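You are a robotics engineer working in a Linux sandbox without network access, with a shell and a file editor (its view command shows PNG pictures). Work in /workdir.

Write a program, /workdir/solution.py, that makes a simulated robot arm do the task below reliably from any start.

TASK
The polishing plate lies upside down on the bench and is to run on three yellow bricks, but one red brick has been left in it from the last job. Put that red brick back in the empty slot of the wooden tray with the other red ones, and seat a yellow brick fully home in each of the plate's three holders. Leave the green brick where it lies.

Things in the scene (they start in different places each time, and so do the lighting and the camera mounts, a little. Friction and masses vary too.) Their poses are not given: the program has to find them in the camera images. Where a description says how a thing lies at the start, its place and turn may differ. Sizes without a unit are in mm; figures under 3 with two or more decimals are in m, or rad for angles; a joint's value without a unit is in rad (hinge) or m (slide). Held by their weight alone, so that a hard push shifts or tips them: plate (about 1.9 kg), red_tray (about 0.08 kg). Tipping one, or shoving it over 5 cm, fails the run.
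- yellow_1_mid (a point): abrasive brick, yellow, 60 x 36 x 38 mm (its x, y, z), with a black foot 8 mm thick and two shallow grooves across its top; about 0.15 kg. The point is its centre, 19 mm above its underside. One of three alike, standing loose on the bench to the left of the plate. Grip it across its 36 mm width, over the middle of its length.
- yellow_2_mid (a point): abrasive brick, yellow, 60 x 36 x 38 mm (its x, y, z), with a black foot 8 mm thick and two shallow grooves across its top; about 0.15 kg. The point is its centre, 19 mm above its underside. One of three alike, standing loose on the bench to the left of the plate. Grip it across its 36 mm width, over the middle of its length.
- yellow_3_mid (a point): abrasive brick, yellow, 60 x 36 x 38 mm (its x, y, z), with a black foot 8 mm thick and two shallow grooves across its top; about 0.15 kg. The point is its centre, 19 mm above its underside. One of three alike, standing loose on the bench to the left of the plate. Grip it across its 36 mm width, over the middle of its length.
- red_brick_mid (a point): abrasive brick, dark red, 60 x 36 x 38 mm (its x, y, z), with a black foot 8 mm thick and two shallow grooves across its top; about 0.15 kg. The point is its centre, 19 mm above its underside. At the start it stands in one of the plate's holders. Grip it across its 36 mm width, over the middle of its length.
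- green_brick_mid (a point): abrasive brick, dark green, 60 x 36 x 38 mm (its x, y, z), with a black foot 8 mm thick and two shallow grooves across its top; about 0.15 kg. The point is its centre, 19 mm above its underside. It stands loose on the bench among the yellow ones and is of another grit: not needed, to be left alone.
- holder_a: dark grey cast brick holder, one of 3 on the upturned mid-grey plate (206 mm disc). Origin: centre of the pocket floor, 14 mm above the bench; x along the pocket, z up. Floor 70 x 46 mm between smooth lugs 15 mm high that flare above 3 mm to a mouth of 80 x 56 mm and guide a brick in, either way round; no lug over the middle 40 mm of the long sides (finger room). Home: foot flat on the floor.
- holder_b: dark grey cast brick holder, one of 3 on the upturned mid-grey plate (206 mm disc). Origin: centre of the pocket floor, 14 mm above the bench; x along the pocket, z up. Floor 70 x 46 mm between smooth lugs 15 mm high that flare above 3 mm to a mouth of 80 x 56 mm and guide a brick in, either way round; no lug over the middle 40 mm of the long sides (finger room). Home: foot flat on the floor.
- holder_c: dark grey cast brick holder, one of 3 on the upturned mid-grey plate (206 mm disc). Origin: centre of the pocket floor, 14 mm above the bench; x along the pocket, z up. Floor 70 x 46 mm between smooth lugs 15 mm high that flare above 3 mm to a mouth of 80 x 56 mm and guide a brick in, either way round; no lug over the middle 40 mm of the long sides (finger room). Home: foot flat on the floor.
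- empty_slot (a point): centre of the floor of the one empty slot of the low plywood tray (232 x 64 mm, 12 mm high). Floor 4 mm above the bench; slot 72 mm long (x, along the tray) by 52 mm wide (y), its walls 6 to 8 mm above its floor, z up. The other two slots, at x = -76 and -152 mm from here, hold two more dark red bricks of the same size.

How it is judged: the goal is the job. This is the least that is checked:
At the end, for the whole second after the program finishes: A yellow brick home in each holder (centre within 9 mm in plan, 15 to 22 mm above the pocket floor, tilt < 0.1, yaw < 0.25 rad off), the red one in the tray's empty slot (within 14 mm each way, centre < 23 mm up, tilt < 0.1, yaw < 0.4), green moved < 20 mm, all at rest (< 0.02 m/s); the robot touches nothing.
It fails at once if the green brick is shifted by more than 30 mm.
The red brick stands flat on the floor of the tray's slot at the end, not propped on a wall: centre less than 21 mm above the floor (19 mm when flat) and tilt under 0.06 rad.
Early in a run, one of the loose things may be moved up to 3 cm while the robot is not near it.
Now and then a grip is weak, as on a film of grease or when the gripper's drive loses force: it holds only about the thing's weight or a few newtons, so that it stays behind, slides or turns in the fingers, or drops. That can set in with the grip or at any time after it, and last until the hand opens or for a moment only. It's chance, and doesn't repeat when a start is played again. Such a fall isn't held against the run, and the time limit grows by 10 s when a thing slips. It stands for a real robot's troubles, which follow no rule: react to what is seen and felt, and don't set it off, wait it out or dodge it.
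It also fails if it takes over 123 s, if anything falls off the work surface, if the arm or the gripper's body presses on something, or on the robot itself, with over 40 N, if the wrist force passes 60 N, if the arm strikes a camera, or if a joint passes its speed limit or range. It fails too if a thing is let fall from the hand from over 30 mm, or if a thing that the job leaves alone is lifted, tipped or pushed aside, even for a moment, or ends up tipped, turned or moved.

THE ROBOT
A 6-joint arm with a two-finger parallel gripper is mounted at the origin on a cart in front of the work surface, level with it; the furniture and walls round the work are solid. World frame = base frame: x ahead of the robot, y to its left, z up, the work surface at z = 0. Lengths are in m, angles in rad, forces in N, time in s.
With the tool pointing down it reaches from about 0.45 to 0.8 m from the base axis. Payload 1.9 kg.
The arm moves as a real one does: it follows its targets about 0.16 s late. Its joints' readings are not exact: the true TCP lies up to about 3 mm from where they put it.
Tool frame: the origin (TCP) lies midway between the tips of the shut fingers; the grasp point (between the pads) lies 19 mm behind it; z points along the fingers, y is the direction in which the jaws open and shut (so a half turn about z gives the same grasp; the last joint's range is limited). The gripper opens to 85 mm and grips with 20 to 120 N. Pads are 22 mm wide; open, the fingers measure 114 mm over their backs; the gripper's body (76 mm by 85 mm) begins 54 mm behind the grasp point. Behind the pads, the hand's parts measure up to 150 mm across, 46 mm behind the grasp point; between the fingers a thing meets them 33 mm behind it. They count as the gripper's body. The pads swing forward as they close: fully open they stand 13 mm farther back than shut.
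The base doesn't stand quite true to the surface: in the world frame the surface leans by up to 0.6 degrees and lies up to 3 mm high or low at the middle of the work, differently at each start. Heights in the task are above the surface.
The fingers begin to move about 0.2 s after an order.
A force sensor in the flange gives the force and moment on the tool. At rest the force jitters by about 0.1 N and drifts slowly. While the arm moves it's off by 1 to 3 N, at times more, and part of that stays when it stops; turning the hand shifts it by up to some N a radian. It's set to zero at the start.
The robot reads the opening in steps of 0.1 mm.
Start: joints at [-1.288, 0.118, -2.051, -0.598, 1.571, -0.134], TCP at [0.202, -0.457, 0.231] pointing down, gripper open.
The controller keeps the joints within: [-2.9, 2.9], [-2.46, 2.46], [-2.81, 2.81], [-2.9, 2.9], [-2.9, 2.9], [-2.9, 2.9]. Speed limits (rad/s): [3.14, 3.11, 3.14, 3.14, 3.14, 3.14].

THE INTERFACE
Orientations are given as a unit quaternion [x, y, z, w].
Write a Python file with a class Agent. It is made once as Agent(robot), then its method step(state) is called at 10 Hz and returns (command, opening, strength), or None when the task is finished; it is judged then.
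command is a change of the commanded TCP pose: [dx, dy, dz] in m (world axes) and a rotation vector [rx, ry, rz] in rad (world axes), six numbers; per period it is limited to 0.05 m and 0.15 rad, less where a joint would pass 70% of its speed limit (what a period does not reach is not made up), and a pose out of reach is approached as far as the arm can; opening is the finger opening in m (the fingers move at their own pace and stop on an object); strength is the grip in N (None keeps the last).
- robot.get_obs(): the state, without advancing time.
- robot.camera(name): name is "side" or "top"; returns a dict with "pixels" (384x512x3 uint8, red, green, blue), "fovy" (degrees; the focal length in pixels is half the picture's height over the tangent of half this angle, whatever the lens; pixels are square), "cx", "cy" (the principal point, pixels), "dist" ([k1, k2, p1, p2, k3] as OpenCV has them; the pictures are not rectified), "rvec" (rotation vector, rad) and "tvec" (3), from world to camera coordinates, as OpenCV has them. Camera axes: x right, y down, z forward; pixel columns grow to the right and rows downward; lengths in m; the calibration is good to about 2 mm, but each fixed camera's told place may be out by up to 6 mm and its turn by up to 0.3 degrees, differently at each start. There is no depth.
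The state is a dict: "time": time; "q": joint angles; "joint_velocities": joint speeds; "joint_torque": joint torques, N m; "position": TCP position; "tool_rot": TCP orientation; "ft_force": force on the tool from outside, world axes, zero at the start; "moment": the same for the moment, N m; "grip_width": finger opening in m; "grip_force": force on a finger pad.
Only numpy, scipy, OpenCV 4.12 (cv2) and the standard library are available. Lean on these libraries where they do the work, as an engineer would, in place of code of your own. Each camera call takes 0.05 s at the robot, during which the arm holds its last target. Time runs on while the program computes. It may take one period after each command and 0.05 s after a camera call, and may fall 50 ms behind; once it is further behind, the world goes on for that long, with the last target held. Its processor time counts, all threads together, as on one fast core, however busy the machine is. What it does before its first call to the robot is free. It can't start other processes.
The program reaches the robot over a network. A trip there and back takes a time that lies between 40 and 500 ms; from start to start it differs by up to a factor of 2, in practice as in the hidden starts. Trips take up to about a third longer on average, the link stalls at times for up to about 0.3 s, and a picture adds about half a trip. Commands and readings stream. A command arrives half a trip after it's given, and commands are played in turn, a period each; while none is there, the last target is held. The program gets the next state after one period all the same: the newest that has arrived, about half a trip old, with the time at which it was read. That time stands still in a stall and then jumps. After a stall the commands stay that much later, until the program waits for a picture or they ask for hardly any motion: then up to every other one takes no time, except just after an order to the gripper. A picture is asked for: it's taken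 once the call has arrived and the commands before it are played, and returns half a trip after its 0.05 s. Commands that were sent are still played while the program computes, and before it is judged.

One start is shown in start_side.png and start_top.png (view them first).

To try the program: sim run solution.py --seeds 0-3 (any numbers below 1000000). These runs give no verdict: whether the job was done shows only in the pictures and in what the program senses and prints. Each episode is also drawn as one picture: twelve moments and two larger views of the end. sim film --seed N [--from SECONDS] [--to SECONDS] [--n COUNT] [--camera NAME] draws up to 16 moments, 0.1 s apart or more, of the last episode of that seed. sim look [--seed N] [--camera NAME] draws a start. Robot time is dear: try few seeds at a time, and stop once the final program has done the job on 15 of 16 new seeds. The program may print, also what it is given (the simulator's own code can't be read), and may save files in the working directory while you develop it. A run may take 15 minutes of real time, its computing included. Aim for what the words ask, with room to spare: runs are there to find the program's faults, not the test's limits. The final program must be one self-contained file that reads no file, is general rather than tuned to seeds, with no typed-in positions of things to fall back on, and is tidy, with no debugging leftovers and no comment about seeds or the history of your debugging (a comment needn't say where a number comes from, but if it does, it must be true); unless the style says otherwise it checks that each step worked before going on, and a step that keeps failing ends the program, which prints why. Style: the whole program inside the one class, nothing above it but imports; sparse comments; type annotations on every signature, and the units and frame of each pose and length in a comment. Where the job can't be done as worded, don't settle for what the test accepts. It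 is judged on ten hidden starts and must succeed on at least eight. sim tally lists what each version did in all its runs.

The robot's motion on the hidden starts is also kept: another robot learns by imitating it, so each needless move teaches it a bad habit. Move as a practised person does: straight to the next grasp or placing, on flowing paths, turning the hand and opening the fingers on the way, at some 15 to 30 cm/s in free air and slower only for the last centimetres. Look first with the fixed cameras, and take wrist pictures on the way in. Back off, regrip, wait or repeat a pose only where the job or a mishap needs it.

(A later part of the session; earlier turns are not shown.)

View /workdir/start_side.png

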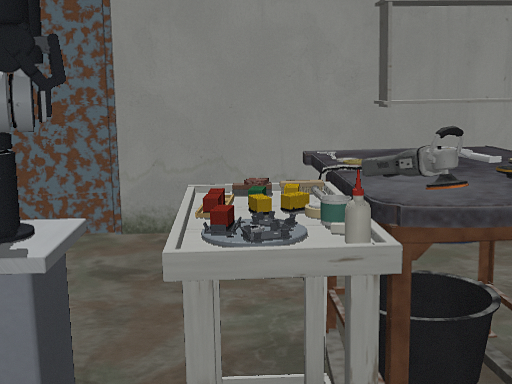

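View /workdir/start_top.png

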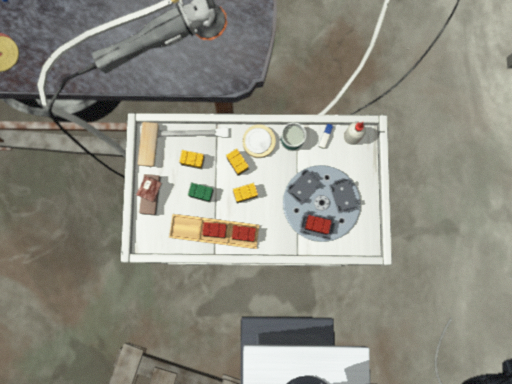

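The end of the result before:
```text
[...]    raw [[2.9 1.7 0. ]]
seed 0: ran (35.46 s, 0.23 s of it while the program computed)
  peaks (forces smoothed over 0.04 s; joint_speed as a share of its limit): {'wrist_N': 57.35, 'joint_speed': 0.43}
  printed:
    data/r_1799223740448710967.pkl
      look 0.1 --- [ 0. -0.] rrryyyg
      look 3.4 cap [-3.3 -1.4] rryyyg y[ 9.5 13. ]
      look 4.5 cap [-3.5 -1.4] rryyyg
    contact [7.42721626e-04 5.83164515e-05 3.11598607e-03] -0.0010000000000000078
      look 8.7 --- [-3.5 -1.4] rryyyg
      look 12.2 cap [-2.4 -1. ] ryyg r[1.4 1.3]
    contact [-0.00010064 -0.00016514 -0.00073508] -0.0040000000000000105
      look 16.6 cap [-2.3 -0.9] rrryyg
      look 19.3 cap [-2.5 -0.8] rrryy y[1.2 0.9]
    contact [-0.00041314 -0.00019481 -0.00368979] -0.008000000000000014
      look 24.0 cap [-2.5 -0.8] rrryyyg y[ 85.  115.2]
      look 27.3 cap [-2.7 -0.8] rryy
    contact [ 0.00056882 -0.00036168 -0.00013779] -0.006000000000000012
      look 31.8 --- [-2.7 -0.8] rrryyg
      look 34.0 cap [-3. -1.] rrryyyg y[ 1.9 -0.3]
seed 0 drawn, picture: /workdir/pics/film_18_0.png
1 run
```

View /workdir/pics/film_18_0.png

```bash
cd /workdir; cat > tr.py <<'E'
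import pickle,glob,sys,numpy as np
np.set_printoptions(precision=1,suppress=True,linewidth=200,floatmode='fixed')
f=sys.argv[1]; f=sorted(glob.glob('data/r_*'))[-1] if f=='-' else glob.glob('data/r_*%s*'%f)[0]
a,b=float(sys.argv[2]),float(sys.argv[3]); t=0
for e in pickle.load(open(f,'rb')):
    if e[0]=='step':
        s=e[1]; t=s['time']
        if a<=t<=b: print('%.2f'%t,s['position']*1e3,'cmd',e[2][:3]*1e3,'%.2f'%e[2][3],'F',s['ft_force'],'M',s['moment']*100,'w %.1f g %.1f o %.0f'%(s['grip_width']*1e3,s['grip_force'],e[3]*1e3))
    elif e[0]=='cam' and a<=t<=b: print('cam',e[1])
E
python3 tr.py - 2.5 25.5
```

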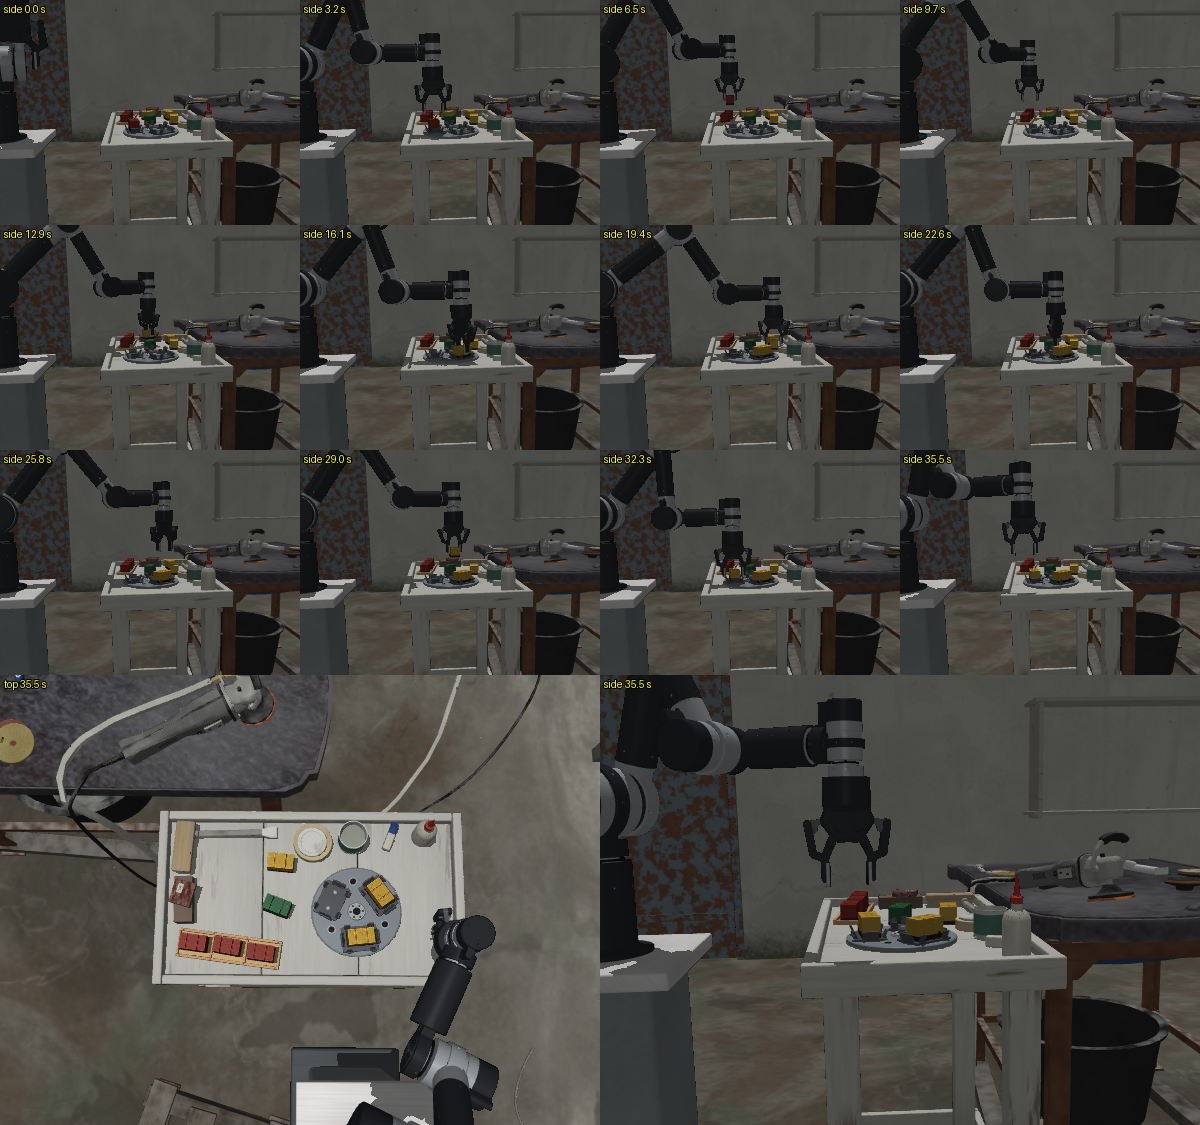

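```text
2.50 [432.1 -38.9 102.3] cmd [461.7  11.0  84.6] -1.45 F [ 1.0 -0.5 -0.6] M [-0.3 -6.3 -0.3] w 58.0 g 0.0 o 58
2.59 [441.7 -21.9  99.1] cmd [464.1  15.3  79.1] -1.45 F [ 0.9 -0.4  0.0] M [ 2.0 -6.4 -0.8] w 58.0 g 0.0 o 58
2.70 [450.3  -6.3  94.6] cmd [465.2  17.3  74.0] -1.45 F [ 1.5  0.2 -0.7] M [ 0.1 -5.0 -0.6] w 58.0 g 0.0 o 58
2.78 [455.1   2.6  90.4] cmd [465.3  17.6  71.0] -1.45 F [ 2.5 -0.2 -1.1] M [ 0.7 -5.3 -0.7] w 58.0 g 0.0 o 58
2.90 [460.3  10.7  84.1] cmd [465.3  17.6  71.0] -1.45 F [ 2.1 -0.8  0.3] M [-0.7 -7.2 -0.1] w 58.0 g 0.0 o 58
3.00 [463.0  14.6  78.5] cmd [465.3  17.6  71.0] -1.45 F [ 1.4 -1.4  0.2] M [-1.5 -7.4  0.9] w 58.0 g 0.0 o 58
3.10 [464.0  16.3  74.0] cmd [465.3  17.6  71.0] -1.45 F [ 2.1 -0.0  0.1] M [-1.8 -6.8 -1.0] w 58.0 g 0.0 o 58
cam top
3.19 [464.4  16.8  72.1] cmd [464.8  17.3  68.2] -1.45 F [ 1.7 -1.0 -0.1] M [-2.8 -5.0 -0.5] w 58.0 g 0.0 o 58
3.51 [465.4  17.2  71.8] cmd [463.3  16.7  59.7] -1.45 F [ 1.4 -0.6  0.0] M [-2.4 -4.1 -1.2] w 58.0 g 0.0 o 58
3.60 [465.6  17.2  71.6] cmd [462.1  16.2  48.7] -1.45 F [ 1.1 -0.5  0.0] M [-2.1 -4.5 -0.4] w 58.0 g 0.0 o 58
3.71 [466.5  17.1  70.3] cmd [462.1  16.2  40.1] -1.45 F [ 1.3 -0.9  0.2] M [-1.0 -4.3 -0.4] w 58.0 g 0.0 o 58
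3.81 [467.1  17.0  65.8] cmd [462.1  16.2  33.6] -1.45 F [ 2.0 -0.8  0.4] M [-2.7 -6.8 -0.8] w 58.0 g 0.0 o 58
3.91 [465.4  17.2  56.6] cmd [462.1  16.2  28.6] -1.45 F [ 2.2 -0.3 -0.2] M [-1.6 -6.0 -0.7] w 58.0 g 0.0 o 58
3.98 [464.5  17.3  49.3] cmd [462.1  16.2  26.0] -1.45 F [ 1.2 -0.3  0.6] M [-0.7 -4.0  0.8] w 58.0 g 0.0 o 58
4.10 [463.9  17.3  39.8] cmd [462.1  16.2  26.0] -1.45 F [ 1.9 -0.9  0.1] M [-2.4 -6.1  0.5] w 58.0 g 0.0 o 58
4.20 [463.3  17.4  33.5] cmd [462.1  16.2  26.0] -1.45 F [ 2.0 -0.7  0.5] M [-0.8 -5.4  0.1] w 58.0 g 0.0 o 0
cam top
4.31 [462.6  17.5  29.0] cmd [462.1  16.2  26.0] -1.45 F [ 1.9 -0.5 -0.6] M [-2.3 -5.7 -1.4] w 58.0 g 0.0 o 0
4.59 [462.5  16.3  27.1] cmd [462.1  16.2  26.0] -1.45 F [ 1.9 -0.4 -0.1] M [-1.8 -5.8 -0.1] w 48.5 g 0.0 o 0
4.70 [462.6  16.0  27.1] cmd [462.1  16.2  29.3] -1.45 F [2.8 0.3 4.7] M [ 11.2 -39.6   0.7] w 35.5 g 26.7 o 0
4.80 [462.7  16.0  27.1] cmd [462.1  16.2  39.1] -1.45 F [1.5 1.0 4.5] M [22.7  6.6 -0.9] w 35.5 g 26.3 o 0
4.89 [462.7  16.0  27.2] cmd [462.1  16.2  55.5] -1.45 F [1.5 1.0 4.4] M [22.8  6.4  0.3] w 35.5 g 26.3 o 0
5.01 [461.7  16.0  27.4] cmd [461.9  20.4  70.4] -1.45 F [ 2.0 -0.7 -2.2] M [-0.7 -5.2 -0.3] w 35.5 g 25.6 o 0
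5.10 [460.6  15.9  32.2] cmd [461.4  35.7  81.0] -1.46 F [ 0.8 -0.4 -3.3] M [-0.8 -4.2 -0.4] w 35.5 g 25.6 o 0
5.21 [460.7  15.9  45.2] cmd [460.6  59.6  87.9] -1.48 F [ 2.0 -1.3 -2.5] M [-1.5 -6.5 -0.4] w 35.5 g 25.6 o 0
5.31 [459.9  17.2  58.9] cmd [459.7  86.3  90.0] -1.50 F [ 2.2 -2.3 -2.7] M [-9.4 -6.3  0.3] w 35.5 g 25.6 o 0
5.39 [459.5  24.1  69.4] cmd [458.8 113.1  90.0] -1.52 F [ 1.3 -1.3 -2.1] M [-12.2  -5.9  -1.3] w 35.5 g 25.6 o 0
5.50 [459.6  42.1  80.0] cmd [457.9 140.0  90.0] -1.54 F [ 1.0 -2.3 -1.1] M [-8.3 -7.2 -0.3] w 35.5 g 25.6 o 0
5.59 [459.3  62.8  85.2] cmd [457.0 166.8  90.0] -1.55 F [ 0.9 -0.6 -0.4] M [-6.2 -6.9 -0.7] w 35.5 g 25.6 o 0
5.70 [458.5  90.2  87.5] cmd [456.1 193.6  90.0] -1.57 F [ 2.0 -1.5 -1.3] M [-3.2 -6.2 -0.3] w 35.5 g 25.6 o 0
5.80 [458.2 116.5  89.7] cmd [455.2 220.4  90.0] -1.59 F [ 2.7 -1.4 -0.9] M [-3.4 -6.5 -1.1] w 35.5 g 25.6 o 0
5.88 [458.0 138.6  90.7] cmd [454.3 247.2  90.0] -1.61 F [ 2.3 -2.3 -0.1] M [-4.4 -7.9 -0.3] w 35.5 g 25.6 o 0
5.99 [457.1 167.1  90.7] cmd [453.4 274.1  90.0] -1.63 F [ 3.4 -0.3 -1.0] M [-2.4 -8.0  0.6] w 35.5 g 25.6 o 0
6.11 [456.3 197.0  90.6] cmd [452.5 300.9  90.0] -1.65 F [ 2.6 -1.2 -1.1] M [-5.3 -7.0 -0.4] w 35.5 g 25.6 o 0
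6.19 [455.7 218.9  90.6] cmd [451.6 327.7  89.7] -1.66 F [ 2.2 -2.3 -1.2] M [-5.5 -8.6 -1.2] w 35.5 g 25.6 o 0
6.29 [455.1 245.4  90.6] cmd [450.7 354.1  85.7] -1.68 F [ 1.4 -2.6 -0.7] M [-4.5 -9.2 -1.7] w 35.5 g 25.6 o 0
6.41 [454.4 276.5  90.5] cmd [450.0 374.9  77.1] -1.70 F [ 2.4 -1.6 -1.6] M [-5.5 -8.9 -1.0] w 35.5 g 25.6 o 0
6.50 [453.9 301.0  90.4] cmd [449.6 386.1  65.3] -1.70 F [ 1.3 -2.0 -1.9] M [-3.9 -9.0 -0.8] w 35.5 g 25.6 o 0
6.61 [453.4 329.7  88.6] cmd [449.6 387.2  51.7] -1.70 F [ 2.3 -1.5 -1.2] M [-1.7 -9.3 -0.7] w 35.5 g 25.6 o 0
6.71 [452.9 353.3  83.3] cmd [449.6 387.2  41.4] -1.70 F [ 4.0 -0.9  0.0] M [  2.1 -10.5  -0.1] w 35.5 g 25.6 o 0
6.80 [451.5 368.6  74.2] cmd [449.6 387.2  33.6] -1.70 F [ 2.5 -1.0 -1.2] M [ 4.4 -9.3  0.3] w 35.5 g 25.6 o 0
6.91 [450.2 377.7  60.7] cmd [449.6 387.2  27.8] -1.70 F [ 2.3 -0.5 -0.5] M [  0.9 -11.5  -0.0] w 35.5 g 25.6 o 0
7.01 [449.7 380.6  48.9] cmd [449.6 387.2  24.0] -1.70 F [ 2.8 -1.7 -1.2] M [-4.4 -9.6 -0.5] w 35.5 g 25.6 o 0
7.11 [449.9 382.4  39.7] cmd [449.6 387.2  23.0] -1.70 F [ 2.7 -1.0 -1.0] M [ -4.2 -11.0  -0.1] w 35.5 g 25.6 o 0
7.20 [450.1 384.0  33.4] cmd [449.6 387.2  22.0] -1.70 F [ 2.9 -1.1 -1.3] M [ -2.6 -11.6   0.5] w 35.5 g 25.6 o 0
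7.29 [449.9 385.1  28.5] cmd [449.6 387.2  21.0] -1.70 F [ 2.7 -1.5 -1.7] M [ -4.3 -10.6   0.8] w 35.5 g 25.6 o 0
7.41 [449.7 386.0  25.0] cmd [449.6 387.2  20.0] -1.70 F [ 2.8 -1.4 -1.1] M [ -5.3 -10.7  -0.1] w 35.5 g 25.6 o 0
7.51 [449.8 386.5  23.7] cmd [449.6 387.2  19.0] -1.70 F [ 3.0 -1.2 -1.3] M [ -4.3 -11.9   0.5] w 35.5 g 25.6 o 0
7.61 [449.8 386.8  22.7] cmd [449.6 387.2  18.0] -1.70 F [ 3.2 -1.3 -1.3] M [ -3.5 -11.0   0.1] w 35.5 g 25.6 o 0
7.69 [449.8 386.9  21.7] cmd [449.6 387.2  17.0] -1.70 F [ 3.3 -1.1 -1.0] M [ -4.7 -10.9  -0.1] w 35.5 g 25.6 o 0
7.81 [449.7 386.9  20.4] cmd [449.6 387.2  16.0] -1.70 F [ 3.4 -1.3 -1.4] M [ -4.2 -10.9  -1.0] w 35.5 g 25.6 o 0
7.91 [449.7 386.9  19.3] cmd [449.6 387.2  15.0] -1.70 F [ 3.2 -1.1 -0.9] M [ -3.5 -11.6   0.4] w 35.5 g 25.6 o 0
8.01 [450.3 387.3  19.1] cmd [449.6 387.2  15.0] -1.70 F [ 0.5 -3.8  8.6] M [-45.3  53.7   1.9] w 35.5 g 26.8 o 0
8.09 [450.8 387.6  19.1] cmd [449.6 387.2  15.0] -1.70 F [-1.1 -4.9 14.2] M [-77.4  94.4   2.8] w 35.5 g 27.5 o 0
8.21 [451.5 388.1  19.1] cmd [449.6 387.2  15.0] -1.70 F [-3.0 -6.8 20.7] M [-117.9  137.9    1.1] w 35.6 g 28.3 o 0
8.31 [451.8 388.3  19.1] cmd [449.6 387.2  15.0] -1.70 F [-3.5 -7.6 22.5] M [-129.9  151.5    1.1] w 35.6 g 28.6 o 0
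8.41 [451.9 388.4  19.1] cmd [449.6 387.2  15.0] -1.70 F [-3.8 -7.8 23.0] M [-134.5  154.7    1.9] w 35.6 g 28.6 o 58
cam top
8.51 [452.0 388.4  19.1] cmd [449.6 387.2  15.0] -1.70 F [-2.6 -6.9 21.8] M [-123.1  132.5   -4.5] w 35.6 g 28.5 o 58
8.82 [451.5 388.1  17.7] cmd [449.6 387.2  18.4] -1.70 F [ 2.9 -1.0  0.4] M [ -3.9 -11.1   0.3] w 47.6 g 0.0 o 58
8.91 [451.2 387.9  16.9] cmd [449.6 387.2  28.6] -1.70 F [ 3.0 -1.5  0.4] M [ -3.8 -11.6   0.2] w 57.9 g 0.0 o 58
9.01 [451.1 387.8  16.7] cmd [449.6 387.2  45.6] -1.70 F [ 3.0 -1.3  0.8] M [ -4.0 -10.9   0.0] w 58.0 g 0.0 o 58
9.12 [450.0 387.0  16.9] cmd [450.0 386.9  64.5] -1.69 F [ 2.8 -1.8 -0.7] M [ -4.3 -11.2   0.3] w 58.0 g 0.0 o 58
9.20 [449.7 386.8  22.8] cmd [453.0 384.7  73.0] -1.61 F [ 3.2 -2.1 -1.5] M [-4.0 -9.2 -0.1] w 58.0 g 0.0 o 58
9.32 [449.9 387.0  39.2] cmd [457.3 381.4  79.0] -1.50 F [ 3.2 -1.3 -0.9] M [ -2.8 -11.4   0.6] w 58.0 g 0.0 o 58
9.40 [449.9 387.0  52.7] cmd [461.9 377.9  83.1] -1.37 F [ 2.0 -1.6  1.0] M [-3.8 -9.3 -1.5] w 58.0 g 0.0 o 58
9.45 [449.7 386.9  59.6] cmd [466.6 374.4  85.9] -1.25 F [ 3.0 -1.2  0.8] M [-3.2 -9.3  1.0] w 58.0 g 0.0 o 58
9.62 [451.9 385.1  74.2] cmd [471.3 370.9  87.9] -1.13 F [ 3.3 -0.8  0.4] M [-2.9 -7.7 -0.4] w 58.0 g 0.0 o 58
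9.72 [454.3 383.0  78.0] cmd [476.0 367.4  89.2] -1.00 F [ 0.9 -0.5 -1.0] M [-0.9 -4.9 -0.8] w 58.0 g 0.0 o 58
9.81 [457.4 380.4  81.0] cmd [480.7 363.9  89.9] -0.88 F [ 0.9 -0.4 -0.3] M [ 0.2 -3.2 -0.5] w 58.0 g 0.0 o 58
9.91 [461.9 377.2  84.0] cmd [485.4 360.3  90.0] -0.75 F [ 0.0  0.8 -0.7] M [ 0.7 -0.8  0.3] w 58.0 g 0.0 o 58
10.02 [466.9 373.5  86.4] cmd [490.1 356.8  90.0] -0.62 F [-1.0  1.3 -1.1] M [1.8 2.5 0.9] w 58.0 g 0.0 o 58
10.12 [471.5 370.0  87.8] cmd [494.8 353.3  90.0] -0.50 F [-0.2  0.3 -1.2] M [2.5 3.1 0.6] w 58.0 g 0.0 o 58
10.22 [476.3 366.6  89.0] cmd [499.4 349.8  90.0] -0.37 F [-3.0  0.8 -0.2] M [2.3 7.2 1.1] w 58.0 g 0.0 o 58
10.32 [481.3 363.3  90.6] cmd [504.1 346.2  89.9] -0.25 F [-3.0 -0.5 -0.2] M [0.6 8.6 1.5] w 58.0 g 0.0 o 58
10.42 [486.4 360.0  92.1] cmd [508.8 342.7  89.4] -0.12 F [-3.7  0.4  0.6] M [ 0.6 12.0  1.4] w 58.0 g 0.0 o 58
10.50 [490.4 357.2  92.6] cmd [513.5 339.2  88.3] 0.00 F [-4.0 -0.6  0.9] M [-0.4 14.8  2.2] w 58.0 g 0.0 o 58
10.62 [495.9 353.1  92.5] cmd [518.2 335.7  86.5] 0.13 F [-4.7 -1.4 -0.1] M [-1.0 18.5  3.3] w 58.0 g 0.0 o 58
10.71 [500.2 349.9  92.4] cmd [522.9 332.2  83.8] 0.25 F [-5.4 -1.8  0.9] M [-3.8 19.7  4.7] w 58.0 g 0.0 o 58
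10.82 [505.4 346.1  91.9] cmd [527.5 328.7  80.1] 0.38 F [-6.6 -2.9  0.0] M [-5.2 21.7  4.9] w 58.0 g 0.0 o 58
10.92 [510.1 342.6  90.8] cmd [532.0 325.3  74.5] 0.49 F [-5.9 -2.8 -0.2] M [-6.5 23.3  5.8] w 58.0 g 0.0 o 58
11.02 [514.8 339.0  88.9] cmd [535.4 322.8  66.9] 0.58 F [-6.7 -3.4  0.6] M [-10.5  25.2   7.3] w 58.0 g 0.0 o 58
11.10 [518.3 335.9  86.4] cmd [536.3 322.1  52.0] 0.61 F [-7.3 -4.6 -0.2] M [-12.8  25.1   6.9] w 58.0 g 0.0 o 58
11.22 [523.0 331.6  81.3] cmd [536.3 322.1  38.4] 0.61 F [-8.7 -3.7 -1.1] M [-15.7  26.5   7.5] w 58.0 g 0.0 o 58
11.32 [527.4 328.5  76.1] cmd [536.3 322.1  28.2] 0.61 F [-8.2 -6.0  0.6] M [-17.9  24.9   8.3] w 58.0 g 0.0 o 58
11.39 [530.2 326.8  70.3] cmd [536.3 322.1  20.6] 0.61 F [-7.6 -6.0  0.7] M [-19.3  24.1   8.3] w 58.0 g 0.0 o 58
11.51 [532.3 325.3  56.6] cmd [536.3 322.1  15.0] 0.61 F [-7.3 -6.1 -0.7] M [-19.0  25.2   9.1] w 58.0 g 0.0 o 58
11.61 [532.9 324.6  43.5] cmd [536.3 322.1  12.0] 0.61 F [-8.3 -6.5  0.3] M [-18.3  26.2   9.0] w 58.0 g 0.0 o 58
11.72 [534.0 323.8  31.5] cmd [536.3 322.1  12.0] 0.61 F [-7.5 -6.7  0.3] M [-20.1  25.0   8.2] w 58.0 g 0.0 o 58
11.82 [534.9 322.9  23.1] cmd [536.3 322.1  12.0] 0.61 F [-7.9 -6.5  0.1] M [-20.4  25.0   8.8] w 58.0 g 0.0 o 0
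cam top
11.92 [535.5 322.3  17.3] cmd [536.3 322.1  12.0] 0.61 F [-6.8 -6.2  0.4] M [-18.7  24.4   8.0] w 58.0 g 0.0 o 0
12.28 [536.5 321.9  13.1] cmd [536.3 322.1  12.0] 0.61 F [-7.6 -6.1  0.1] M [-20.1  25.4   8.3] w 44.8 g 0.0 o 0
12.38 [536.7 322.0  13.2] cmd [536.3 322.1  15.4] 0.61 F [-7.9 -5.5 -1.0] M [-17.6  27.9   9.1] w 35.6 g 25.2 o 0
12.47 [536.8 322.0  13.1] cmd [536.3 322.1  25.4] 0.61 F [-8.0 -6.2  3.2] M [-21.6  35.1   9.1] w 35.6 g 25.7 o 0
12.57 [536.7 322.0  13.1] cmd [536.3 322.1  42.2] 0.61 F [-7.8 -6.2  2.9] M [-22.5  33.2   8.7] w 35.6 g 25.7 o 0
12.68 [536.5 321.9  13.6] cmd [536.3 322.0  61.5] 0.61 F [-7.7 -6.2 -1.9] M [-19.7  25.1   9.1] w 35.6 g 25.2 o 0
12.77 [536.2 321.8  19.2] cmd [536.9 313.5  74.4] 0.61 F [-8.0 -6.1 -2.7] M [-20.5  26.4   7.8] w 35.6 g 25.2 o 0
12.88 [537.3 322.3  34.9] cmd [538.3 294.5  83.9] 0.61 F [-7.9 -5.9 -2.0] M [-21.1  25.7   8.2] w 35.6 g 25.2 o 0
12.97 [538.0 322.0  51.1] cmd [540.1 268.2  89.2] 0.61 F [-7.0 -5.9 -0.7] M [-17.9  27.1   8.0] w 35.6 g 25.2 o 0
13.07 [539.3 316.6  68.4] cmd [542.1 240.9  90.0] 0.61 F [-6.8 -4.7 -1.3] M [-11.7  26.3   8.7] w 35.6 g 25.2 o 0
13.16 [540.3 305.8  78.3] cmd [544.0 213.5  90.0] 0.61 F [-7.2 -4.9 -0.7] M [-12.3  26.8   8.6] w 35.6 g 25.2 o 0
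13.28 [541.9 281.5  87.2] cmd [546.0 186.2  90.0] 0.61 F [-8.0 -4.7 -2.0] M [-16.4  25.9   8.6] w 35.6 g 25.2 o 0
13.38 [542.5 256.3  89.4] cmd [547.9 158.8  90.0] 0.62 F [-7.6 -4.8 -2.1] M [-18.4  27.9   8.3] w 35.6 g 25.2 o 0
13.45 [543.9 237.1  90.3] cmd [549.8 131.5  90.0] 0.62 F [-7.8 -4.6  0.1] M [-18.6  25.6   8.7] w 35.6 g 25.2 o 0
13.57 [546.1 205.9  90.7] cmd [551.8 104.1  90.0] 0.62 F [-8.1 -5.2 -1.8] M [-20.2  25.4   8.6] w 35.6 g 25.2 o 0
13.67 [548.0 178.7  90.7] cmd [553.7  76.8  90.0] 0.62 F [-7.3 -5.7 -1.4] M [-17.7  25.3   7.7] w 35.6 g 25.2 o 0
13.78 [550.2 149.1  90.7] cmd [555.7  49.5  90.0] 0.62 F [-7.8 -6.2 -0.1] M [-17.8  26.0   8.8] w 35.6 g 25.2 o 0
13.88 [552.1 121.8  90.8] cmd [557.6  22.2  88.6] 0.62 F [-8.4 -5.5 -1.8] M [-18.0  25.5   9.6] w 35.6 g 25.2 o 0
13.97 [554.1  94.4  90.8] cmd [559.4  -2.2  82.8] 0.62 F [-9.0 -5.8  0.9] M [-19.8  26.5   9.4] w 35.6 g 25.2 o 0
14.05 [555.5  73.9  90.7] cmd [560.5 -18.9  73.8] 0.62 F [-8.1 -5.1 -1.3] M [-19.4  25.7   9.2] w 35.6 g 25.2 o 0
14.17 [558.0  42.2  90.6] cmd [561.1 -26.5  62.2] 0.62 F [-7.8 -5.2 -0.8] M [-21.2  26.6   8.7] w 35.6 g 25.2 o 0
14.26 [560.6  18.5  90.2] cmd [561.1 -26.7  51.7] 0.62 F [-7.4 -6.9 -1.6] M [-25.0  25.3   8.3] w 35.6 g 25.2 o 0
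14.38 [561.9  -5.8  82.7] cmd [561.1 -26.7  43.8] 0.62 F [-7.4 -7.7 -0.5] M [-27.8  26.0   8.6] w 35.6 g 25.2 o 0
14.47 [562.5 -18.0  73.4] cmd [561.1 -26.7  37.9] 0.62 F [-7.1 -6.9 -0.4] M [-28.6  25.7   8.3] w 35.6 g 25.2 o 0
14.57 [562.5 -23.9  61.6] cmd [561.1 -26.7  34.0] 0.62 F [-7.3 -7.1 -0.9] M [-25.2  24.7   8.7] w 35.6 g 25.2 o 0
14.67 [561.7 -25.6  50.9] cmd [561.1 -26.7  33.0] 0.62 F [-7.6 -6.3 -1.2] M [-20.6  25.7   8.6] w 35.6 g 25.2 o 0
14.77 [561.3 -26.0  43.2] cmd [561.1 -26.7  32.0] 0.62 F [-7.4 -5.9 -0.7] M [-20.8  25.3   8.7] w 35.6 g 25.2 o 0
14.88 [561.2 -26.2  37.7] cmd [561.1 -26.7  31.0] 0.62 F [-7.5 -6.7 -1.7] M [-22.2  26.7   8.0] w 35.6 g 25.2 o 0
14.97 [561.2 -26.4  35.0] cmd [561.1 -26.7  30.0] 0.62 F [-7.7 -6.0 -1.3] M [-21.2  27.1   9.3] w 35.6 g 25.2 o 0
15.06 [561.3 -26.6  33.9] cmd [561.1 -26.7  29.0] 0.62 F [-7.7 -5.9 -0.9] M [-21.1  27.1   9.7] w 35.6 g 25.2 o 0
15.15 [561.4 -26.8  32.9] cmd [561.1 -26.7  28.0] 0.62 F [-8.2 -6.1 -1.1] M [-21.8  27.1   9.5] w 35.6 g 25.2 o 0
15.27 [561.4 -26.9  31.6] cmd [561.1 -26.7  27.0] 0.62 F [-7.6 -6.3 -1.0] M [-21.3  26.5   8.8] w 35.6 g 25.2 o 0
15.37 [561.2 -26.9  30.4] cmd [561.1 -26.7  26.0] 0.62 F [-7.6 -6.3 -1.3] M [-21.2  26.6  10.4] w 35.6 g 25.2 o 0
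15.47 [561.2 -26.9  29.2] cmd [561.1 -26.7  25.0] 0.62 F [-7.7 -6.4 -1.2] M [-22.0  27.4   8.8] w 35.6 g 25.2 o 0
15.57 [561.1 -26.9  28.1] cmd [561.1 -26.7  24.0] 0.62 F [-7.6 -6.7 -0.8] M [-22.2  25.4   8.6] w 35.6 g 25.2 o 0
15.67 [561.0 -26.9  27.2] cmd [561.1 -26.7  23.0] 0.62 F [-7.0 -6.2 -1.4] M [-21.7  24.9   9.0] w 35.6 g 25.2 o 0
15.78 [560.9 -26.9  26.0] cmd [561.1 -26.7  22.0] 0.62 F [-7.3 -6.0 -1.3] M [-21.4  25.7   9.0] w 35.6 g 25.2 o 0
15.87 [561.0 -26.9  25.3] cmd [561.1 -26.7  22.0] 0.62 F [-8.0 -5.8  4.1] M [-18.7  41.8   9.7] w 35.6 g 25.7 o 0
15.97 [561.6 -27.0  25.2] cmd [561.1 -26.7  22.0] 0.62 F [-11.5  -5.2  13.5] M [  1.5 120.3  11.4] w 35.6 g 27.1 o 0
16.07 [562.1 -27.1  25.2] cmd [561.1 -26.7  22.0] 0.62 F [-13.1  -5.6  20.1] M [  9.8 166.2  11.1] w 35.6 g 27.9 o 0
16.17 [562.4 -27.1  25.2] cmd [561.1 -26.7  22.0] 0.62 F [-14.0  -5.5  23.0] M [ 11.3 185.6  12.5] w 35.6 g 28.3 o 0
16.27 [562.5 -27.1  25.2] cmd [561.1 -26.7  22.0] 0.62 F [-14.2  -5.7  23.6] M [  9.5 190.3  12.8] w 35.6 g 28.4 o 58
cam top
16.38 [562.5 -27.1  25.2] cmd [561.1 -26.7  22.0] 0.62 F [-15.2  -5.6  24.1] M [ 13.1 205.6  13.4] w 35.6 g 28.5 o 58
16.73 [561.7 -27.0  23.3] cmd [561.1 -26.7  25.3] 0.62 F [-7.5 -5.9  0.3] M [-20.5  25.5   9.3] w 53.7 g 0.0 o 58
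16.83 [561.5 -27.0  22.9] cmd [561.1 -26.7  35.1] 0.62 F [-7.7 -6.1 -0.1] M [-21.3  26.2   8.4] w 58.0 g 0.0 o 58
16.93 [561.0 -26.9  22.4] cmd [561.1 -26.7  51.4] 0.62 F [-7.1 -6.5  0.1] M [-21.9  25.1   9.2] w 58.0 g 0.0 o 58
17.02 [559.8 -26.7  21.8] cmd [561.9 -24.4  68.2] 0.63 F [-7.4 -6.3 -0.3] M [-22.0  25.7   8.8] w 58.0 g 0.0 o 58
17.13 [559.8 -26.7  28.7] cmd [565.7 -13.0  79.1] 0.68 F [-7.6 -6.0 -0.0] M [-21.0  25.6   8.5] w 58.0 g 0.0 o 58
17.23 [560.3 -26.8  40.5] cmd [571.7   4.9  86.4] 0.74 F [-7.2 -6.7 -0.9] M [-23.7  25.2   8.9] w 58.0 g 0.0 o 58
17.33 [560.4 -26.6  56.5] cmd [578.4  25.1  89.7] 0.82 F [-7.7 -7.0 -0.8] M [-27.9  27.6   8.5] w 58.0 g 0.0 o 58
17.43 [562.9 -22.0  69.1] cmd [585.2  45.3  90.0] 0.90 F [-8.5 -7.1 -0.9] M [-28.6  27.1   8.9] w 58.0 g 0.0 o 58
17.52 [567.6  -9.8  79.3] cmd [591.9  65.6  90.0] 0.97 F [-7.7 -6.0 -1.3] M [-27.4  27.3   9.1] w 58.0 g 0.0 o 58
17.62 [573.6   7.3  85.5] cmd [598.7  85.9  90.0] 1.05 F [-7.3 -6.4 -0.9] M [-27.7  26.1  10.1] w 58.0 g 0.0 o 58
17.73 [580.6  26.4  90.2] cmd [605.5 106.2  90.0] 1.13 F [-8.9 -8.0 -0.1] M [-28.0  25.6   9.6] w 58.0 g 0.0 o 58
17.82 [587.8  46.3  92.5] cmd [612.3 126.4  90.0] 1.20 F [-6.6 -8.6  0.4] M [-28.5  25.5   9.0] w 58.0 g 0.0 o 58
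17.93 [595.0  68.0  92.6] cmd [619.0 146.7  89.5] 1.28 F [-7.5 -8.0  0.8] M [-30.2  24.3  10.7] w 58.0 g 0.0 o 58
18.02 [601.3  86.6  92.6] cmd [625.7 166.7  85.7] 1.36 F [-8.0 -9.4 -0.6] M [-31.7  23.8   9.9] w 58.0 g 0.0 o 58
18.12 [608.2 106.8  92.6] cmd [631.5 184.1  77.8] 1.42 F [-7.2 -9.8 -0.5] M [-32.6  23.1  10.7] w 58.0 g 0.0 o 58
18.23 [615.2 127.0  92.3] cmd [635.0 194.4  66.5] 1.46 F [ -7.2 -11.6  -0.1] M [-34.4  21.5  12.1] w 58.0 g 0.0 o 58
18.33 [622.8 148.6  90.3] cmd [635.5 195.8  50.5] 1.47 F [ -5.7 -10.5   1.5] M [-34.0  21.3  11.7] w 58.0 g 0.0 o 58
18.38 [625.7 156.6  88.6] cmd [635.5 195.8  37.4] 1.47 F [-5.1 -9.7  1.8] M [-33.8  19.8  12.5] w 58.0 g 0.0 o 58
18.53 [633.0 180.5  75.2] cmd [635.5 195.8  27.7] 1.47 F [ -6.0 -10.2   1.4] M [-31.2  17.9  12.1] w 58.0 g 0.0 o 58
18.62 [634.4 187.1  62.8] cmd [635.5 195.8  20.4] 1.47 F [-6.0 -9.1 -0.5] M [-32.6  18.6  11.1] w 58.0 g 0.0 o 58
18.73 [635.0 189.9  48.9] cmd [635.5 195.8  14.9] 1.47 F [ -5.5 -10.5   0.0] M [-36.8  19.3  11.0] w 58.0 g 0.0 o 58
18.82 [635.4 191.4  37.0] cmd [635.5 195.8  12.0] 1.47 F [-5.6 -9.6  0.1] M [-37.3  18.6  11.3] w 58.0 g 0.0 o 58
18.93 [635.5 192.8  27.4] cmd [635.5 195.8  12.0] 1.47 F [ -4.9 -10.9   0.2] M [-37.3  18.7  11.1] w 58.0 g 0.0 o 58
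19.02 [635.5 194.0  20.4] cmd [635.5 195.8  12.0] 1.47 F [ -5.4 -11.2  -0.0] M [-36.7  18.0  12.3] w 58.0 g 0.0 o 0
cam top
19.12 [635.4 194.7  15.7] cmd [635.5 195.8  12.0] 1.47 F [ -5.6 -11.2   0.4] M [-36.4  17.1  11.6] w 58.0 g 0.0 o 0
19.44 [635.7 195.5  13.1] cmd [635.5 195.8  12.0] 1.47 F [ -5.5 -10.8   0.0] M [-37.0  18.3  12.8] w 44.8 g 0.0 o 0
19.53 [635.9 195.6  13.1] cmd [635.5 195.8  15.3] 1.47 F [ -6.0 -11.2   4.0] M [-39.8  29.0  11.6] w 35.6 g 26.7 o 0
19.63 [635.9 195.6  13.1] cmd [635.5 195.8  25.3] 1.47 F [ -5.2 -10.8   2.9] M [-39.7  27.3  11.0] w 35.6 g 26.2 o 0
19.73 [635.9 195.6  13.1] cmd [635.5 195.8  41.8] 1.47 F [ -4.7 -10.6   1.7] M [-33.1   9.1  11.1] w 35.6 g 26.1 o 0
19.83 [635.8 195.6  13.3] cmd [635.4 195.7  62.2] 1.47 F [ -5.3 -10.8  -1.0] M [-36.8  16.7  11.3] w 36.0 g 5.1 o 0
19.94 [635.5 195.6  19.2] cmd [631.6 190.6  74.0] 1.52 F [ -6.1 -11.2  -1.8] M [-36.4  23.9  10.5] w 36.0 g 3.9 o 0
20.04 [636.4 195.7  33.4] cmd [625.2 181.9  81.8] 1.62 F [ -6.2 -11.2  -1.0] M [-35.4  23.2  10.8] w 36.0 g 2.2 o 0
20.14 [637.1 195.9  51.8] cmd [617.7 171.8  86.6] 1.73 F [ -4.7 -12.0  -0.3] M [-36.6  15.7  11.6] w 25.6 g 0.0 o 0
20.24 [635.3 195.3  67.9] cmd [610.2 161.5  89.2] 1.84 F [ -5.4 -10.7   0.0] M [-34.6  14.1  11.0] w 9.5 g 0.0 o 0
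20.33 [630.8 191.1  77.9] cmd [602.7 151.3  90.0] 1.95 F [ -4.2 -11.1  -0.2] M [-36.2  13.9  11.6] w 0.1 g 0.0 o 0
20.43 [624.6 183.5  84.3] cmd [595.1 141.0  90.0] 2.06 F [ -3.9 -10.8   0.2] M [-38.0  11.1  10.1] w 0.0 g 0.0 o 0
20.54 [615.1 171.9  88.2] cmd [587.5 130.7  90.0] 2.18 F [ -3.5 -11.4   0.4] M [-38.3  11.7  11.1] w 0.0 g 0.0 o 0
20.62 [609.6 164.3  90.0] cmd [579.9 120.4  89.8] 2.29 F [ -2.1 -11.9  -0.5] M [-39.4   9.3  10.3] w 0.0 g 0.0 o 0
20.73 [601.6 153.2  91.1] cmd [572.4 110.2  88.2] 2.40 F [ -2.8 -12.1  -1.4] M [-40.0   8.0  10.8] w 0.0 g 0.0 o 0
20.83 [593.4 142.0  91.3] cmd [564.9 100.0  84.7] 2.51 F [ -1.8 -12.2   0.5] M [-42.2   4.1  11.1] w 0.0 g 0.0 o 0
20.94 [585.3 130.8  91.1] cmd [558.2  90.9  79.0] 2.61 F [ -1.5 -13.3  -0.0] M [-41.3   1.1  10.6] w 0.0 g 0.0 o 0
21.04 [577.9 120.5  90.2] cmd [553.4  84.4  71.8] 2.68 F [ -1.0 -12.3   0.2] M [-41.9   0.6  10.1] w 0.0 g 0.0 o 0
21.13 [571.3 111.1  88.1] cmd [550.8  80.8  61.9] 2.72 F [  1.0 -11.0   0.5] M [-41.3  -1.9   9.8] w 0.0 g 0.0 o 0
21.24 [563.8 100.8  83.5] cmd [550.7  80.7  51.5] 2.72 F [  2.2 -11.9   0.0] M [-40.5  -3.4   9.4] w 0.0 g 0.0 o 0
21.34 [558.9  93.1  79.5] cmd [550.7  80.7  43.7] 2.72 F [  1.9 -12.0   1.0] M [-40.9  -5.3   8.1] w 0.0 g 0.0 o 0
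21.43 [556.1  88.6  73.9] cmd [550.7  80.7  37.9] 2.72 F [  2.1 -10.9   0.4] M [-39.6  -4.9   8.7] w 0.0 g 0.0 o 0
21.53 [553.8  85.6  63.5] cmd [550.7  80.7  34.0] 2.72 F [  1.0 -11.2   0.5] M [-40.2  -4.7   8.7] w 0.0 g 0.0 o 0
21.64 [552.9  84.3  53.3] cmd [550.7  80.7  33.0] 2.72 F [  2.2 -10.5   0.1] M [-38.0  -7.2   9.0] w 0.0 g 0.0 o 0
21.74 [551.9  83.1  44.8] cmd [550.7  80.7  32.0] 2.72 F [  2.3 -11.0   0.1] M [-38.3  -7.6   8.9] w 0.0 g 0.0 o 0
21.83 [551.3  82.1  39.0] cmd [550.7  80.7  31.0] 2.72 F [  2.7 -11.1   0.3] M [-40.4  -6.1   8.4] w 0.0 g 0.0 o 0
21.93 [551.0  81.3  35.6] cmd [550.7  80.7  30.0] 2.72 F [  2.2 -11.3   1.0] M [-39.2  -6.0   9.4] w 0.0 g 0.0 o 0
22.04 [551.1  80.9  33.9] cmd [550.7  80.7  29.0] 2.72 F [  2.0 -11.3   0.5] M [-38.5  -7.8   9.0] w 0.0 g 0.0 o 0
22.13 [551.1  80.7  32.9] cmd [550.7  80.7  28.0] 2.72 F [  2.1 -11.4   0.3] M [-38.3  -7.6   9.2] w 0.0 g 0.0 o 0
22.15 [551.1  80.7  32.7] cmd [550.7  80.7  27.0] 2.72 F [  1.9 -11.2   0.1] M [-38.7  -7.1   9.9] w 0.0 g 0.0 o 0
22.15 [551.1  80.7  32.7] cmd [550.7  80.7  26.0] 2.72 F [  1.9 -11.2   0.1] M [-38.7  -7.1   9.9] w 0.0 g 0.0 o 0
22.43 [550.8  80.6  29.8] cmd [550.7  80.7  25.0] 2.72 F [  2.3 -11.0   0.5] M [-38.1  -7.5   8.6] w 0.0 g 0.0 o 0
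22.53 [550.9  80.6  29.5] cmd [550.7  80.7  24.0] 2.72 F [  2.2 -11.2   0.4] M [-38.3  -6.7   8.8] w 0.0 g 0.0 o 0
22.63 [550.8  80.6  28.7] cmd [550.7  80.7  23.0] 2.72 F [  1.9 -11.5   0.2] M [-39.9  -8.1   9.0] w 0.0 g 0.0 o 0
22.73 [550.7  80.6  27.7] cmd [550.7  80.7  22.0] 2.72 F [  2.0 -11.2   0.4] M [-37.9  -7.6   8.5] w 0.0 g 0.0 o 0
22.84 [550.6  80.6  26.5] cmd [550.7  80.7  21.0] 2.72 F [  2.4 -11.1   0.3] M [-38.6  -7.4   8.1] w 0.0 g 0.0 o 0
22.94 [550.5  80.6  25.4] cmd [550.7  80.7  20.0] 2.72 F [  2.0 -11.0   0.6] M [-38.2  -7.3   9.1] w 0.0 g 0.0 o 0
23.04 [550.5  80.6  24.4] cmd [550.7  80.7  19.0] 2.72 F [  2.1 -11.6   0.6] M [-40.2  -6.8   8.7] w 0.0 g 0.0 o 0
23.12 [550.4  80.6  23.5] cmd [550.7  80.7  18.0] 2.72 F [  1.9 -11.6   0.8] M [-40.6  -7.2   9.5] w 0.0 g 0.0 o 0
23.24 [550.3  80.6  22.3] cmd [550.7  80.7  18.0] 2.72 F [  1.8 -11.5   0.5] M [-38.2  -7.7   8.3] w 0.0 g 0.0 o 0
23.32 [550.2  80.5  21.4] cmd [550.7  80.7  18.0] 2.72 F [  1.9 -11.2   0.3] M [-38.7  -7.0   9.1] w 0.0 g 0.0 o 0
23.43 [550.1  80.5  20.4] cmd [550.7  80.7  18.0] 2.72 F [  2.3 -11.3   0.5] M [-37.3  -8.0   8.5] w 0.0 g 0.0 o 0
23.52 [550.0  80.6  19.3] cmd [550.7  80.7  18.0] 2.72 F [  2.2 -11.1   0.3] M [-39.6  -7.1   8.7] w 0.0 g 0.0 o 0
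23.63 [549.9  80.5  18.3] cmd [550.7  80.7  18.0] 2.72 F [  2.2 -11.7   0.2] M [-39.9  -6.8   8.7] w 0.0 g 0.0 o 58
cam top
23.73 [549.8  80.6  18.0] cmd [550.7  80.7  18.0] 2.72 F [  1.9 -11.8   0.3] M [-40.0  -7.8   8.6] w 0.0 g 0.0 o 58
24.06 [550.7  80.6  18.5] cmd [550.7  80.7  18.0] 2.72 F [  2.0 -11.5  -0.1] M [-39.9  -5.7   8.6] w 7.1 g 0.0 o 58
24.06 [550.7  80.6  18.5] cmd [550.7  80.7  18.0] 2.72 F [  2.0 -11.5  -0.1] M [-39.9  -5.7   8.6] w 7.1 g 0.0 o 58
24.36 [550.8  80.6  18.6] cmd [550.7  80.7  21.2] 2.72 F [  2.0 -11.5  -0.1] M [-40.3  -7.3   9.0] w 51.9 g 0.0 o 58
24.45 [550.8  80.6  18.5] cmd [550.7  80.7  30.9] 2.72 F [  2.2 -11.7  -0.1] M [-39.3  -8.0   9.3] w 58.0 g 0.0 o 58
24.50 [550.8  80.6  18.5] cmd [550.7  80.7  46.9] 2.72 F [  2.1 -11.7  -0.0] M [-39.4  -7.2   8.4] w 58.0 g 0.0 o 58
24.66 [550.8  80.6  18.6] cmd [551.0  81.7  65.2] 2.72 F [  2.1 -11.4  -0.1] M [-39.4  -7.9   8.1] w 58.0 g 0.0 o 58
24.74 [550.9  80.6  19.5] cmd [554.3  90.8  76.8] 2.68 F [  1.5 -11.9  -0.5] M [-38.5  -6.3   8.6] w 58.0 g 0.0 o 58
24.86 [550.8  80.6  27.3] cmd [560.0 106.8  84.9] 2.61 F [  2.6 -11.2  -1.3] M [-38.8  -6.6   9.2] w 58.0 g 0.0 o 58
24.96 [551.3  80.6  41.0] cmd [566.8 125.7  89.1] 2.53 F [  2.0 -10.9  -0.8] M [-39.0  -8.8   9.4] w 58.0 g 0.0 o 58
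25.06 [551.8  80.7  56.5] cmd [573.7 144.9  90.0] 2.45 F [  2.3 -12.1  -0.6] M [-43.6  -5.9   8.3] w 58.0 g 0.0 o 58
25.15 [554.5  84.8  69.4] cmd [580.5 164.1  90.0] 2.37 F [  1.1 -13.2   0.1] M [-44.0  -5.4   8.9] w 58.0 g 0.0 o 58
25.26 [559.7  97.2  80.4] cmd [587.4 183.3  90.0] 2.29 F [  1.7 -13.7   0.5] M [-43.8  -4.3   8.6] w 58.0 g 0.0 o 58
25.35 [565.3 112.0  86.4] cmd [594.3 202.4  90.0] 2.21 F [ -0.7 -12.9  -0.4] M [-42.5  -3.6   8.4] w 58.0 g 0.0 o 58
25.45 [572.7 130.2  92.1] cmd [601.1 221.6  90.0] 2.12 F [  0.3 -12.5   0.0] M [-42.7  -2.2  10.6] w 58.0 g 0.0 o 58
```

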